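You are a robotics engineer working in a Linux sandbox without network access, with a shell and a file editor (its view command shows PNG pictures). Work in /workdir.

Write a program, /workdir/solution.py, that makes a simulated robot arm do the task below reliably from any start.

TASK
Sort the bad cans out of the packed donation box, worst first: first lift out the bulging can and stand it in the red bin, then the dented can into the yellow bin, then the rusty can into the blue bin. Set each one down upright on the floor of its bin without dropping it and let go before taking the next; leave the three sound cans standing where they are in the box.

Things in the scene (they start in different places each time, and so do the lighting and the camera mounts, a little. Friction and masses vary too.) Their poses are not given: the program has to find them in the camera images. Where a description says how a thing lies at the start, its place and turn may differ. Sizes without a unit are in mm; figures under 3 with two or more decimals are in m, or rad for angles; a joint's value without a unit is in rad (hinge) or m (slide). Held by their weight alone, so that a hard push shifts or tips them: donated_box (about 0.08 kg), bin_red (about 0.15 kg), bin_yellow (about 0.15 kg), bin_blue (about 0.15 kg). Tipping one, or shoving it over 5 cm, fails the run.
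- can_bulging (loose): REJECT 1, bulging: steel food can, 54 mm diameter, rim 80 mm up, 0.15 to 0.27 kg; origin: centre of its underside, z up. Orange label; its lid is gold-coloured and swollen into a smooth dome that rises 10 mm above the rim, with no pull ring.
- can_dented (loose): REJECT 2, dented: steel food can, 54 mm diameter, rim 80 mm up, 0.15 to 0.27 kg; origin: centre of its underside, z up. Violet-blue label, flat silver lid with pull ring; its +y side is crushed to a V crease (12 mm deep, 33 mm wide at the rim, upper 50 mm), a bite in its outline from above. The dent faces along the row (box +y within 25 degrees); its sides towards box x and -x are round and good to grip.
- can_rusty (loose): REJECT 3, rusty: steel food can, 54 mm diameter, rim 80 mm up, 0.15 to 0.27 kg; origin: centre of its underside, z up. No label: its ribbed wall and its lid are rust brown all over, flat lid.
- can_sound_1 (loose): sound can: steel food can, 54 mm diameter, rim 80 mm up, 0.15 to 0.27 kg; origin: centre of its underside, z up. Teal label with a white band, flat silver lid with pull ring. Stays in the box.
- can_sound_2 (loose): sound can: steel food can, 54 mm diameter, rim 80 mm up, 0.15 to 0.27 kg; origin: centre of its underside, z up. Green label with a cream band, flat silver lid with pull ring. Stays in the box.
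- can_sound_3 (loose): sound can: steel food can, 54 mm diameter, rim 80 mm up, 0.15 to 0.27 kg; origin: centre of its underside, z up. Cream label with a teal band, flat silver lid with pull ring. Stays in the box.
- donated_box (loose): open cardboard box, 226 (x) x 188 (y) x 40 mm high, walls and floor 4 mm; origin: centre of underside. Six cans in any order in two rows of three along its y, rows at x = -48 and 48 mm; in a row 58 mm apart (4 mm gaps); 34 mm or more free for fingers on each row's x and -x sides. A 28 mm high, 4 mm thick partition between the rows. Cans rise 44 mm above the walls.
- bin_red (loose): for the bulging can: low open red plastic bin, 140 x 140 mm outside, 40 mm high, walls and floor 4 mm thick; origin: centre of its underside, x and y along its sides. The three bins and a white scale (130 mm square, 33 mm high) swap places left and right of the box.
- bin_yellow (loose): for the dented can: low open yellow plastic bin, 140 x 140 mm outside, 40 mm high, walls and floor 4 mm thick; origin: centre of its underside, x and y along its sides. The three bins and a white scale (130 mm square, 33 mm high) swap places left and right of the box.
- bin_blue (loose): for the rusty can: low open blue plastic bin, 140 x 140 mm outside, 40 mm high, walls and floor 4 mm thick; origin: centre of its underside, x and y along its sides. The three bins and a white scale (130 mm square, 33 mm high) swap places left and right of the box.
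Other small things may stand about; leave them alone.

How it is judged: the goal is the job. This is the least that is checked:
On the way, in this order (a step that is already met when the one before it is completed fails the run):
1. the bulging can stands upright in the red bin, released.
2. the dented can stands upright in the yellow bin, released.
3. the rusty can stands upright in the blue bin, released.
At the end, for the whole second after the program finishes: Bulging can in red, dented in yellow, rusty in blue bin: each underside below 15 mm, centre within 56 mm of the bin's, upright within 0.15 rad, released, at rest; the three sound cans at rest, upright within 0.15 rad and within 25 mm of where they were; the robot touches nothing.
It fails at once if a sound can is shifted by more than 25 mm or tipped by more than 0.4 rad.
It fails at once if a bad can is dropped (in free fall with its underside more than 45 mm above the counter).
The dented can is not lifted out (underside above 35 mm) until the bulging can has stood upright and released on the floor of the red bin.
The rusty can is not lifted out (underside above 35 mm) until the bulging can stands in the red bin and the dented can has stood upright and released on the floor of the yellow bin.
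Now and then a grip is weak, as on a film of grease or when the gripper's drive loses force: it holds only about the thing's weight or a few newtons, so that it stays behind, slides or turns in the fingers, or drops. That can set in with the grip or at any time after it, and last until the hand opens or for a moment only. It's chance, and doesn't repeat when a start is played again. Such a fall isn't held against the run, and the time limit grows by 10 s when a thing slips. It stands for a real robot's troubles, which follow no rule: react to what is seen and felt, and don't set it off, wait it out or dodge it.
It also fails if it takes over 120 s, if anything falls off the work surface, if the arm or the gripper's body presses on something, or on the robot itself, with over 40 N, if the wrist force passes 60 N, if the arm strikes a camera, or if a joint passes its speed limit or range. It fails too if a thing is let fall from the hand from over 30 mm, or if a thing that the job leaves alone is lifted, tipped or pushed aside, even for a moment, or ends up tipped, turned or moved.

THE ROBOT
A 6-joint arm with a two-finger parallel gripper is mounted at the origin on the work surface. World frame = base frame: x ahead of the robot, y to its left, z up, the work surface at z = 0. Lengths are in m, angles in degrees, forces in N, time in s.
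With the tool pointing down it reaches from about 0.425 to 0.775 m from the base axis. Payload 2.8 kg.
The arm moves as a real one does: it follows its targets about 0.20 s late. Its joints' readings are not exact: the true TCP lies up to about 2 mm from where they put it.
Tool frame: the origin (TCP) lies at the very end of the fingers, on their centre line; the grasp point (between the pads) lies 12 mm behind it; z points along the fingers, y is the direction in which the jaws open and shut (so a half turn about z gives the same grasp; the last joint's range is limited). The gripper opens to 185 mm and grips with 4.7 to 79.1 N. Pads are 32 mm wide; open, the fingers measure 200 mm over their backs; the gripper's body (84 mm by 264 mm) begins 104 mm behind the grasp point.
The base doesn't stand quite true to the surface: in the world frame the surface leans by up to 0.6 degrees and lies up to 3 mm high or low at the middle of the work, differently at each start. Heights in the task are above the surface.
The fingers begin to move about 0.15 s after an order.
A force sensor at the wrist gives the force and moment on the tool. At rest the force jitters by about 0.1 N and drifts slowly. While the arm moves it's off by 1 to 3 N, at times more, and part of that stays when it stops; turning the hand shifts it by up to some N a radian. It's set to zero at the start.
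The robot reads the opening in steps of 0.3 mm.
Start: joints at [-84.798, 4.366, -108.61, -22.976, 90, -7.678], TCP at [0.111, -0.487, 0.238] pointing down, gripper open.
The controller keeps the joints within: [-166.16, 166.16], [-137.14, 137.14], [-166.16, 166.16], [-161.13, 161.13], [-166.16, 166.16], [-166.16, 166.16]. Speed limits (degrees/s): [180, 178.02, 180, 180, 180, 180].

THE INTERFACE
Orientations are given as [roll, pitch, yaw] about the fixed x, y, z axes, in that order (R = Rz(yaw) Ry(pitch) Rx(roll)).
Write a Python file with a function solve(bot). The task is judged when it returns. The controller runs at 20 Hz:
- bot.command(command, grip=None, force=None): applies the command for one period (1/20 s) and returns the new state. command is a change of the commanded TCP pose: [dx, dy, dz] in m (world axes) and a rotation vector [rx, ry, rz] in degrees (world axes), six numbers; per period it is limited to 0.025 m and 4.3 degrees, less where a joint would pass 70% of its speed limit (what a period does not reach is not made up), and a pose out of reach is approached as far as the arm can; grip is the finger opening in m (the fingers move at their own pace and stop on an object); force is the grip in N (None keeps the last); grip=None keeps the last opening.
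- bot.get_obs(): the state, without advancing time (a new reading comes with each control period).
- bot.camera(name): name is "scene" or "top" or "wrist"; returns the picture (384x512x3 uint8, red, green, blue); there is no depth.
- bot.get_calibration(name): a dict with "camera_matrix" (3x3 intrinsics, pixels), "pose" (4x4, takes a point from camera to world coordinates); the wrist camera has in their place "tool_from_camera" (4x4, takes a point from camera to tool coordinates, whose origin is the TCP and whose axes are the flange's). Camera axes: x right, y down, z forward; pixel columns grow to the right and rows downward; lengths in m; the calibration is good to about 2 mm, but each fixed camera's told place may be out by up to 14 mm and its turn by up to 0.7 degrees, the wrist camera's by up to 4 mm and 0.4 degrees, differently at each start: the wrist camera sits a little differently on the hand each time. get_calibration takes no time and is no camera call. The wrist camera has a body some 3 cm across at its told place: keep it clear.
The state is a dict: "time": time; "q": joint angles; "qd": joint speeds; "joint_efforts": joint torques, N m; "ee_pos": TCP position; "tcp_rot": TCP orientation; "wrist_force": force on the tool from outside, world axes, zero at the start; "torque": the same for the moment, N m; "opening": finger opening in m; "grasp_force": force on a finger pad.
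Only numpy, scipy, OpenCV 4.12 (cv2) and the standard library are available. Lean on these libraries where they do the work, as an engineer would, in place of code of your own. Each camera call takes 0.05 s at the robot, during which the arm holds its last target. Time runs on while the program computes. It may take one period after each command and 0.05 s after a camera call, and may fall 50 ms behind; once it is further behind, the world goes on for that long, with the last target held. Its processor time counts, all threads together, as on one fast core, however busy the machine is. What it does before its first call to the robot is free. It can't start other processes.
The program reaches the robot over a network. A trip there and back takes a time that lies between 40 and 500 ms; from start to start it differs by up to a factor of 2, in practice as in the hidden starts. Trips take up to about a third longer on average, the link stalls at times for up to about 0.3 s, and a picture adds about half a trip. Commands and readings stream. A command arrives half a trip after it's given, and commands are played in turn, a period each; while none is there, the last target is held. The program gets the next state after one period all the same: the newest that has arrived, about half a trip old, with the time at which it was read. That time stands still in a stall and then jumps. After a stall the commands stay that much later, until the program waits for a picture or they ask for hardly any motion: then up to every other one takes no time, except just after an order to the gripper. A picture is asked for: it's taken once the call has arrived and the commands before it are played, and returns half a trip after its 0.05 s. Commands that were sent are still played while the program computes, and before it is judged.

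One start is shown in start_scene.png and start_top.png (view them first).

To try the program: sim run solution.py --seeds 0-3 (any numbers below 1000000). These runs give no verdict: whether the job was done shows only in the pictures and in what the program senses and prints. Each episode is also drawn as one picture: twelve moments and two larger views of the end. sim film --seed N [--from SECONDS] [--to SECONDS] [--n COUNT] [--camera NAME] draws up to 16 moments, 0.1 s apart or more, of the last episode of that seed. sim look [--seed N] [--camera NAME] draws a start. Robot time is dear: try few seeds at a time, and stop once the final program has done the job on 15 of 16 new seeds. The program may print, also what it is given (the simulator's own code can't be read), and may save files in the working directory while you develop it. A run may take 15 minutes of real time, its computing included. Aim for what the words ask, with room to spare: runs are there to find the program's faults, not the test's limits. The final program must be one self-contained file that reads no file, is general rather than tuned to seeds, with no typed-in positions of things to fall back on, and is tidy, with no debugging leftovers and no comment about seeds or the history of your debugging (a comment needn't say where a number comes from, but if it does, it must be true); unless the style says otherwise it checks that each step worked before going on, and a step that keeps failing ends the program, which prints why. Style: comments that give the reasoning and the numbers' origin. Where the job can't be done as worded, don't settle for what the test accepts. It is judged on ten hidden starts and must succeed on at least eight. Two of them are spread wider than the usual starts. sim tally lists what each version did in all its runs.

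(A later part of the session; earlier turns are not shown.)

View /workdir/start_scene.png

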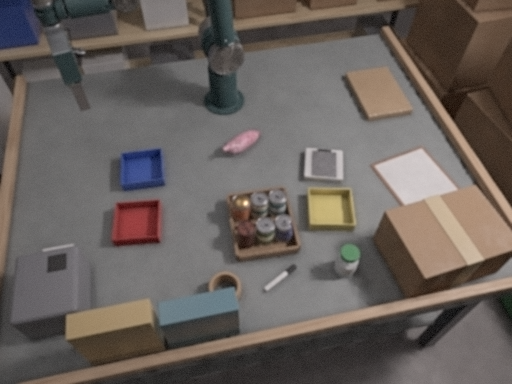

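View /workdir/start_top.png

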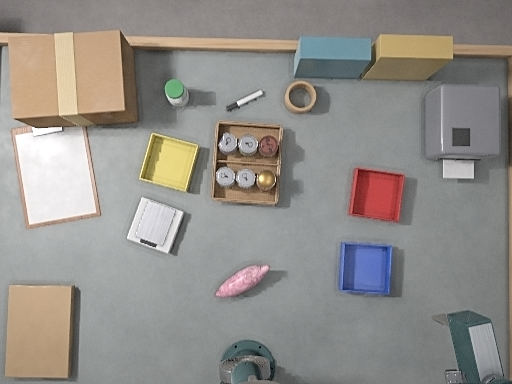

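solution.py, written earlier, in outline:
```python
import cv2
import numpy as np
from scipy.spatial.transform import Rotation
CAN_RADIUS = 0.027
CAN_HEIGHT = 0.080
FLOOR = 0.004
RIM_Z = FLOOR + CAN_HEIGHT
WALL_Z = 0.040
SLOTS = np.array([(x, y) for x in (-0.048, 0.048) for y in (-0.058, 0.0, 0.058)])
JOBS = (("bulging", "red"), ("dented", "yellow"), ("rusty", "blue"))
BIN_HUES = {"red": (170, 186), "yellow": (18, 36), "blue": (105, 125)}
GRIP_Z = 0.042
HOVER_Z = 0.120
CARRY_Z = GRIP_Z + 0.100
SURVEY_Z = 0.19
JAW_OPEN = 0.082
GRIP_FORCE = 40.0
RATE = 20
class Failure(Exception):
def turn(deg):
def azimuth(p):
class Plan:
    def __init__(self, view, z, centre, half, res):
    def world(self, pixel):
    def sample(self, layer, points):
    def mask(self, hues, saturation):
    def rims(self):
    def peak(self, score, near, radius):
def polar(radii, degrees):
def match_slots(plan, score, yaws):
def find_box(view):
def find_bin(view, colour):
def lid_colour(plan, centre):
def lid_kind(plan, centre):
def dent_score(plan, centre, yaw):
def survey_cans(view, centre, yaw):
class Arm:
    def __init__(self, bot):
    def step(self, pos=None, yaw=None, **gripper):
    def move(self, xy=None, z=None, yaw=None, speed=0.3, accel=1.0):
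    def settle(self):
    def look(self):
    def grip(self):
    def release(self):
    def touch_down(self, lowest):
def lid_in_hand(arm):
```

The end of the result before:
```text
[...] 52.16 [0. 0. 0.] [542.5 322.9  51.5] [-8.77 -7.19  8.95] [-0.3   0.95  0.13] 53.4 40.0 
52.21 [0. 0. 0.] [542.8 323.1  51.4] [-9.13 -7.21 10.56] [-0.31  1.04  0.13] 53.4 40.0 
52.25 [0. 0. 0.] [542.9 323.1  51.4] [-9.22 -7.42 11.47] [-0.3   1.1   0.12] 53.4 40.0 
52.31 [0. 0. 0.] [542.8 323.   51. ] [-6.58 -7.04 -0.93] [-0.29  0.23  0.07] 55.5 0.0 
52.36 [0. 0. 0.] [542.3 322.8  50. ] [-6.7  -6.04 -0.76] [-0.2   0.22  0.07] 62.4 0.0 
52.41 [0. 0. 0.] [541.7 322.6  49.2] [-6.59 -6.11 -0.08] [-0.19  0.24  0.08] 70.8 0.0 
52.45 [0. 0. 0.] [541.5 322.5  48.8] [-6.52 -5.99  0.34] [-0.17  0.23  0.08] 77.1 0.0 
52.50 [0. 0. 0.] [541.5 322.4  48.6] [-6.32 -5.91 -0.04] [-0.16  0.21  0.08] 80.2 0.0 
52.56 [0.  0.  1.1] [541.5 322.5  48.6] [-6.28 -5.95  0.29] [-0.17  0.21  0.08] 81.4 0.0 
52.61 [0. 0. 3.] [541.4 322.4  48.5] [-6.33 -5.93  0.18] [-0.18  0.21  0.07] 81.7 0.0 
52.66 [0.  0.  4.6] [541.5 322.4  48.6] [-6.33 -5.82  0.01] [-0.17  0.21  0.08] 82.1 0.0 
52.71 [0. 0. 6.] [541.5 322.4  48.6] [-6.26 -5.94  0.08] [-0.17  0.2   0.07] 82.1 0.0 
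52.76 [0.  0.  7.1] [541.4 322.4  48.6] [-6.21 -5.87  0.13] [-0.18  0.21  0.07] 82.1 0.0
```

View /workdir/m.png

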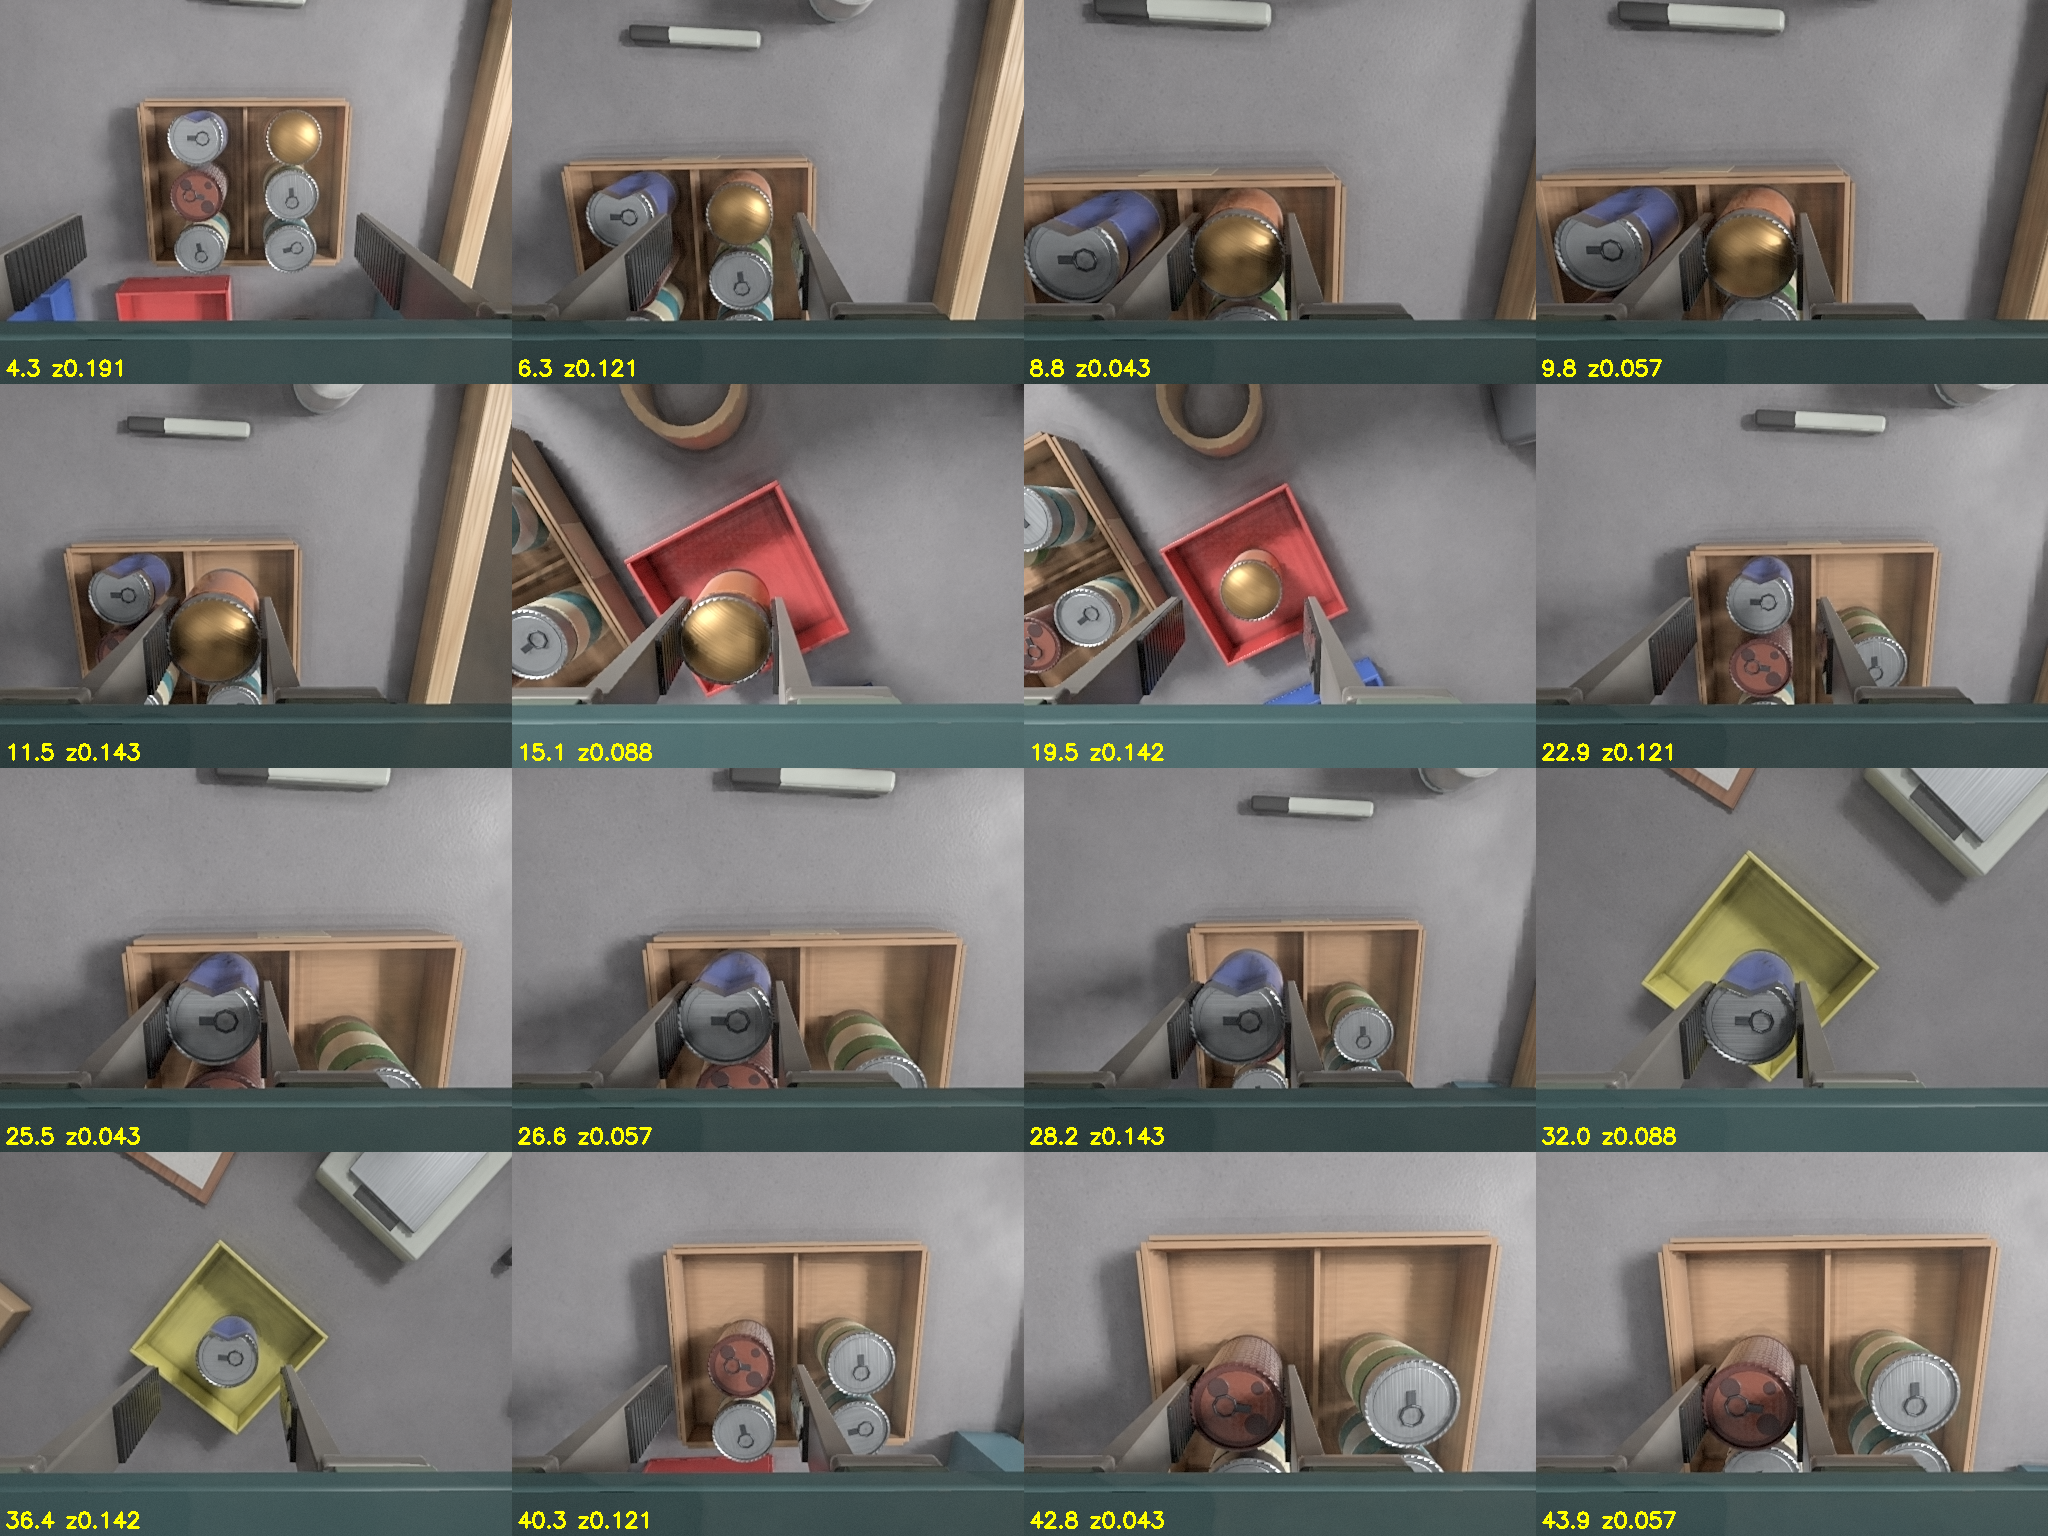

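```bash
cd /workdir; cat > t4.py <<'E'
from solution import *
import glob,pickle,time
def view(p):
    n,im,c,o=p;T=np.eye(4);T[:3,:3]=Rotation.from_euler('xyz',o['tcp_rot'],degrees=True).as_matrix();T[:3,3]=o['ee_pos']
    return im,c['camera_matrix'],T@c['tool_from_camera']
def outline(plan,near,radius):
    img=np.sqrt(plan.rgb.astype(np.float32))
    best=None
    for step,span in((.002,radius),(.0005,.002)):
        g=np.arange(-span,span+1e-9,step);C=near+np.stack(np.meshgrid(g,g),-1).reshape(-1,2)
        ring=polar([R1,R2],np.arange(0,360,4)).reshape(-1,2)
        s=plan.sample(img,C[:,None]+ring).reshape(len(C),2,18,5,3).mean(3)
        e=np.linalg.norm(s[:,0]-s[:,1],axis=-1)
        sc=(e/(e+E0)).mean(1);near=C[sc.argmax()]
    return near,sc.max()
R1,R2,E0=.0258,.0282,1.5
if __name__=='__main__':
  O=[]
  for f in sorted(glob.glob('d/r_*'))[:4]:
    log,pics=pickle.load(open(f,'rb'))
    for j in range(3):
      row=[];txt=[]
      for k in range(6):
        p=pics[2+6*j+k];tcp=p[3]['ee_pos'];z=RIM_Z if k in(0,5) else tcp[2]+RIM_Z-GRIP_Z
        pl=Plan(view(p),z,tcp,.06,.001)
        c,s=outline(pl,tcp[:2],.024);txt.append('%s %.2f'%((((c-tcp[:2])@turn(p[3]['tcp_rot'][2]))*1e3).round(1),s))
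        big=Plan(view(p),z,tcp,.04,.0004);im=big.rgb
        for a in np.arange(0,360,20): cv2.circle(im,tuple(np.round((c+turn(a)@[.027,0]-big.origin)/big.res).astype(int)),1,(0,255,0),-1)
        row.append(im)
      print(*txt,sep=' | ');O.append(np.hstack(row))
  cv2.imwrite('m.png',np.hstack([np.vstack(O[:6]),np.vstack(O[6:])])[...,::-1])
E
python3 t4.py
```

View /workdir/m.png

```text
[1.5 0.4] 0.56 | [-0.9  2.6] 0.58 | [ 1.  -0.1] 0.62 | [-1.4  2.1] 0.58 | [1.9 0.7] 0.58 | [2.4 4.7] 0.58
[-2.3  4.1] 0.63 | [2.1 2.4] 0.63 | [2.1 2.4] 0.61 | [3.7 2.8] 0.56 | [1.7 1.8] 0.58 | [1.6 3.9] 0.61
[ 0.9 -1.1] 0.64 | [1.7 3.9] 0.66 | [1.7 3.9] 0.66 | [1.7 3.9] 0.68 | [0.8 2.4] 0.66 | [2.3 2.8] 0.65
[ 0.5 -0.1] 0.70 | [ 0.5 -0.1] 0.69 | [ 0. -0.] 0.65 | [ 0.5 -0.1] 0.62 | [0.3 0.4] 0.70 | [ 1.2 -0.9] 0.65
[2.1 0.1] 0.51 | [4.4 1.7] 0.53 | [2.4 2.1] 0.52 | [ 2.7 -2. ] 0.54 | [ 1.6 -0.8] 0.61 | [ 4.5 -0.7] 0.60
[-1.3  1.3] 0.67 | [ 0.4 -0.6] 0.59 | [ 1.4 -0.8] 0.60 | [ 0.5 -0.1] 0.66 | [ 0.4 -0.2] 0.64 | [ 2.4 -1.8] 0.70
[-0.5  0.1] 0.65 | [0.1 0.5] 0.60 | [-0.4  1. ] 0.58 | [2.  0.3] 0.58 | [-2.1 -1.3] 0.58 | [ 1.4 -0.3] 0.68
[ 1.5 -0.2] 0.59 | [-5.5 -5. ] 0.62 | [-0.3 -3. ] 0.59 | [-5.7 13.6] 0.51 | [-2.3  1.9] 0.58 | [-0.1  0.7] 0.56
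[ 0.4 -0.5] 0.68 | [1.1 0.9] 0.58 | [1.1 0.9] 0.63 | [0.6 0.9] 0.61 | [1.4 0.5] 0.64 | [2.4 0.8] 0.62
[-2.   0.4] 0.58 | [-2.1 -0.1] 0.60 | [-0.6 -0.4] 0.59 | [ 0.8 -1.2] 0.57 | [-0.9  2.1] 0.66 | [ 1.1 -1. ] 0.61
[ 5.2 -2.1] 0.53 | [0.9 1.9] 0.58 | [0.8 1.4] 0.56 | [ 1.1 -2.3] 0.55 | [ 2.4 -0.7] 0.62 | [ 4.9 -0.7] 0.60
[-0.5  0.1] 0.70 | [-1.5  0.3] 0.63 | [-1.5  0.3] 0.65 | [-1.5  0.3] 0.70 | [-0.4  0.3] 0.69 | [ 1.5 -0.3] 0.70
```

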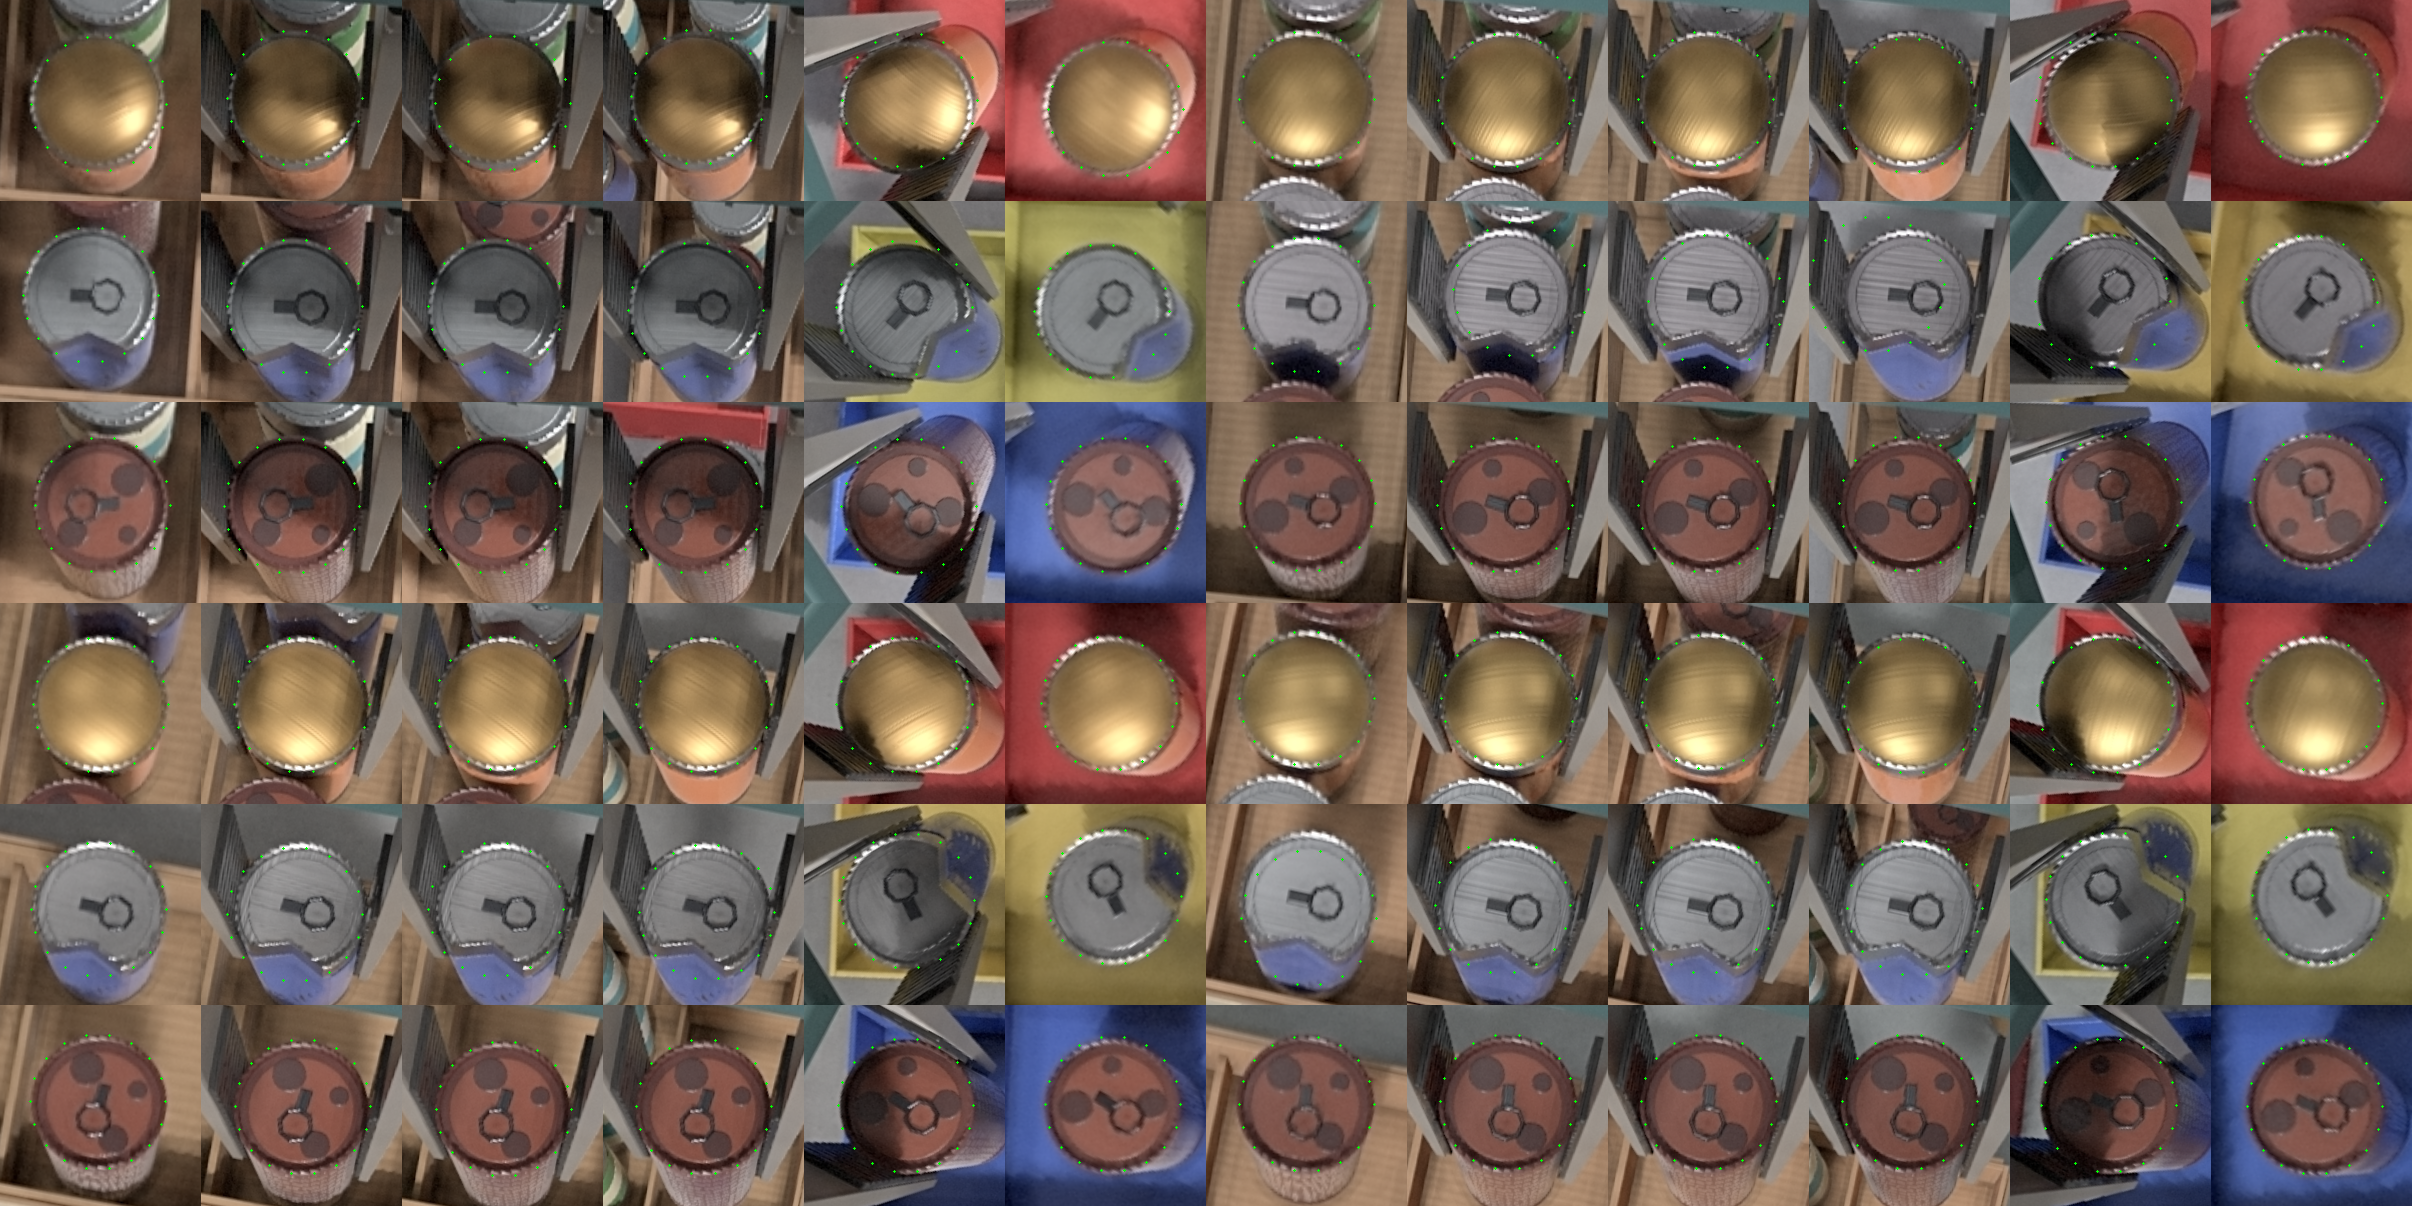

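```bash
cd /workdir; cat > t5.py <<'E'
from t4 import *
def loc(plan,near,radius,mode):
    img=np.sqrt(plan.rgb.astype(np.float32))
    for step,span in((.0015,radius),(.0005,.0015)):
        g=np.arange(-span,span+1e-9,step);C=near+np.stack(np.meshgrid(g,g),-1).reshape(-1,2)
        ring=polar([.0205,.0225,.0255,.0285],np.arange(0,360,4)).reshape(-1,2)
        raw=plan.sample(img,C[:,None]+ring).reshape(len(C),4,18,5,3)
        s=raw.mean(3);N=lambda a:np.linalg.norm(a,axis=-1)
        sat=lambda e,k=1.:e/(e+k)
        i,o,u=N(s[:,2]-s[:,1]),N(s[:,2]-s[:,3]),N(s[:,0]-s[:,1])
        if mode==0: sc=sat(i)+sat(o)-sat(u)
        if mode==1:
            d=N(raw[:,2]-s[:,1][:,:,None]).mean(2);e=N(raw[:,2]-s[:,3][:,:,None]).mean(2);u=N(raw[:,1]-s[:,0][:,:,None]).mean(2)
            sc=sat(d)+sat(e)-sat(u)
        if mode==2:
            d=N(raw[:,2]-s[:,1][:,:,None]).mean(2);e=N(raw[:,2]-s[:,3][:,:,None]).mean(2);u=N(raw[:,1]-s[:,0][:,:,None]).mean(2)
            sc=sat(d)+sat(e)-2*sat(u)
        if mode==3:
            d=N(raw[:,2]-s[:,1][:,:,None]).mean(2);e=N(raw[:,2]-s[:,3][:,:,None]).mean(2);u=N(raw[:,1]-s[:,0][:,:,None]).mean(2)
            sc=sat(np.minimum(d,e))-sat(u)
        sc=sc.mean(1);near=C[sc.argmax()]
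    return near,sc.max()
def patch(p,s):
    c=p[2];v=(p[1],c['camera_matrix'],c['tool_from_camera'])
    pl=Plan(v,-(RIM_Z-GRIP_Z)+s,(0,0),.03,.0006)
    g=np.log(cv2.cvtColor(pl.rgb,cv2.COLOR_RGB2GRAY).astype(np.float32)+10)
    g=np.tanh((cv2.GaussianBlur(g,(0,0),.8)-cv2.GaussianBlur(g,(0,0),3))/.05)
    y,x=np.mgrid[-50:51,-50:51]*.0006
    g=g[np.hypot(x,y)<.024];g-=g.mean();return g/np.linalg.norm(g)
if __name__=='__main__':
 for mode in range(4):
  E=[];S=[]
  for f in sorted(glob.glob('d/r_*'))[:4]:
    log,pics=pickle.load(open(f,'rb'));ee=[]
    for j in range(3):
      r=[]
      for k in range(5):
        p=pics[2+6*j+k];tcp=p[3]['ee_pos'];z=RIM_Z if k in(0,5) else tcp[2]+RIM_Z-GRIP_Z
        pl=Plan(view(p),z,tcp,.06,.001)
        c,s=loc(pl,tcp[:2],.018,mode);r.append(((c-tcp[:2])@turn(p[3]['tcp_rot'][2]))*1e3);S.append(s)
      r=np.array(r)[1:];E.append(np.abs(r-np.median(r,0)).max())
  print(mode,np.round(E,1),np.min(S).round(2),np.mean(S).round(2))
 for f in sorted(glob.glob('d/r_*'))[:4]:
    log,pics=pickle.load(open(f,'rb'))
    for j in range(3):
      ref=patch(pics[3+6*j],0);t=''
      for k in (4,5,6):
        sc=[ref@patch(pics[k+6*j],s) for s in np.arange(0,.04,.002)];t+='  %d %.2f (%.2f)'%(2*np.argmax(sc),max(sc),max(sc[3:]))
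      print(t)
E
python3 t5.py
```

```text
0 [12.4  0.8  3.3  0.4  0.4  3.2  5.6  5.1  3.2 15.2 19.4  3.4] 0.85 0.96
1 [ 0.4  0.8  3.7  0.3  0.5  2.8  0.4 12.1  3.7  2.9  1.9  1.6] 0.86 0.96
2 [ 0.4  0.8  4.3  0.4  4.5  2.5 14.8 11.1  3.7  2.2  1.6  1.8] 0.43 0.55
3 [15.5  0.8  6.   1.7  0.5  3.   1.3 11.9  3.7  2.7  1.6  2. ] 0.15 0.21
  0 0.93 (0.27)  0 0.90 (0.25)  0 0.20 (0.16)
  0 0.96 (0.05)  0 0.94 (0.04)  0 0.62 (0.08)
  0 0.97 (0.08)  0 0.94 (0.08)  0 0.35 (0.08)
  0 0.96 (0.26)  0 0.92 (0.26)  0 0.30 (0.08)
  0 0.96 (0.06)  0 0.94 (0.06)  0 0.30 (0.07)
  0 0.99 (0.11)  0 0.97 (0.10)  0 0.52 (0.05)
  0 0.95 (0.29)  0 0.91 (0.28)  0 0.19 (0.15)
  0 0.82 (0.10)  0 0.81 (0.03)  0 0.49 (0.08)
  0 0.98 (0.04)  0 0.97 (0.04)  0 0.39 (0.03)
  0 0.96 (0.42)  0 0.94 (0.40)  0 0.40 (0.22)
  0 0.99 (0.09)  0 0.96 (0.08)  0 0.33 (0.09)
  0 0.98 (0.10)  0 0.96 (0.09)  0 0.52 (0.05)
```

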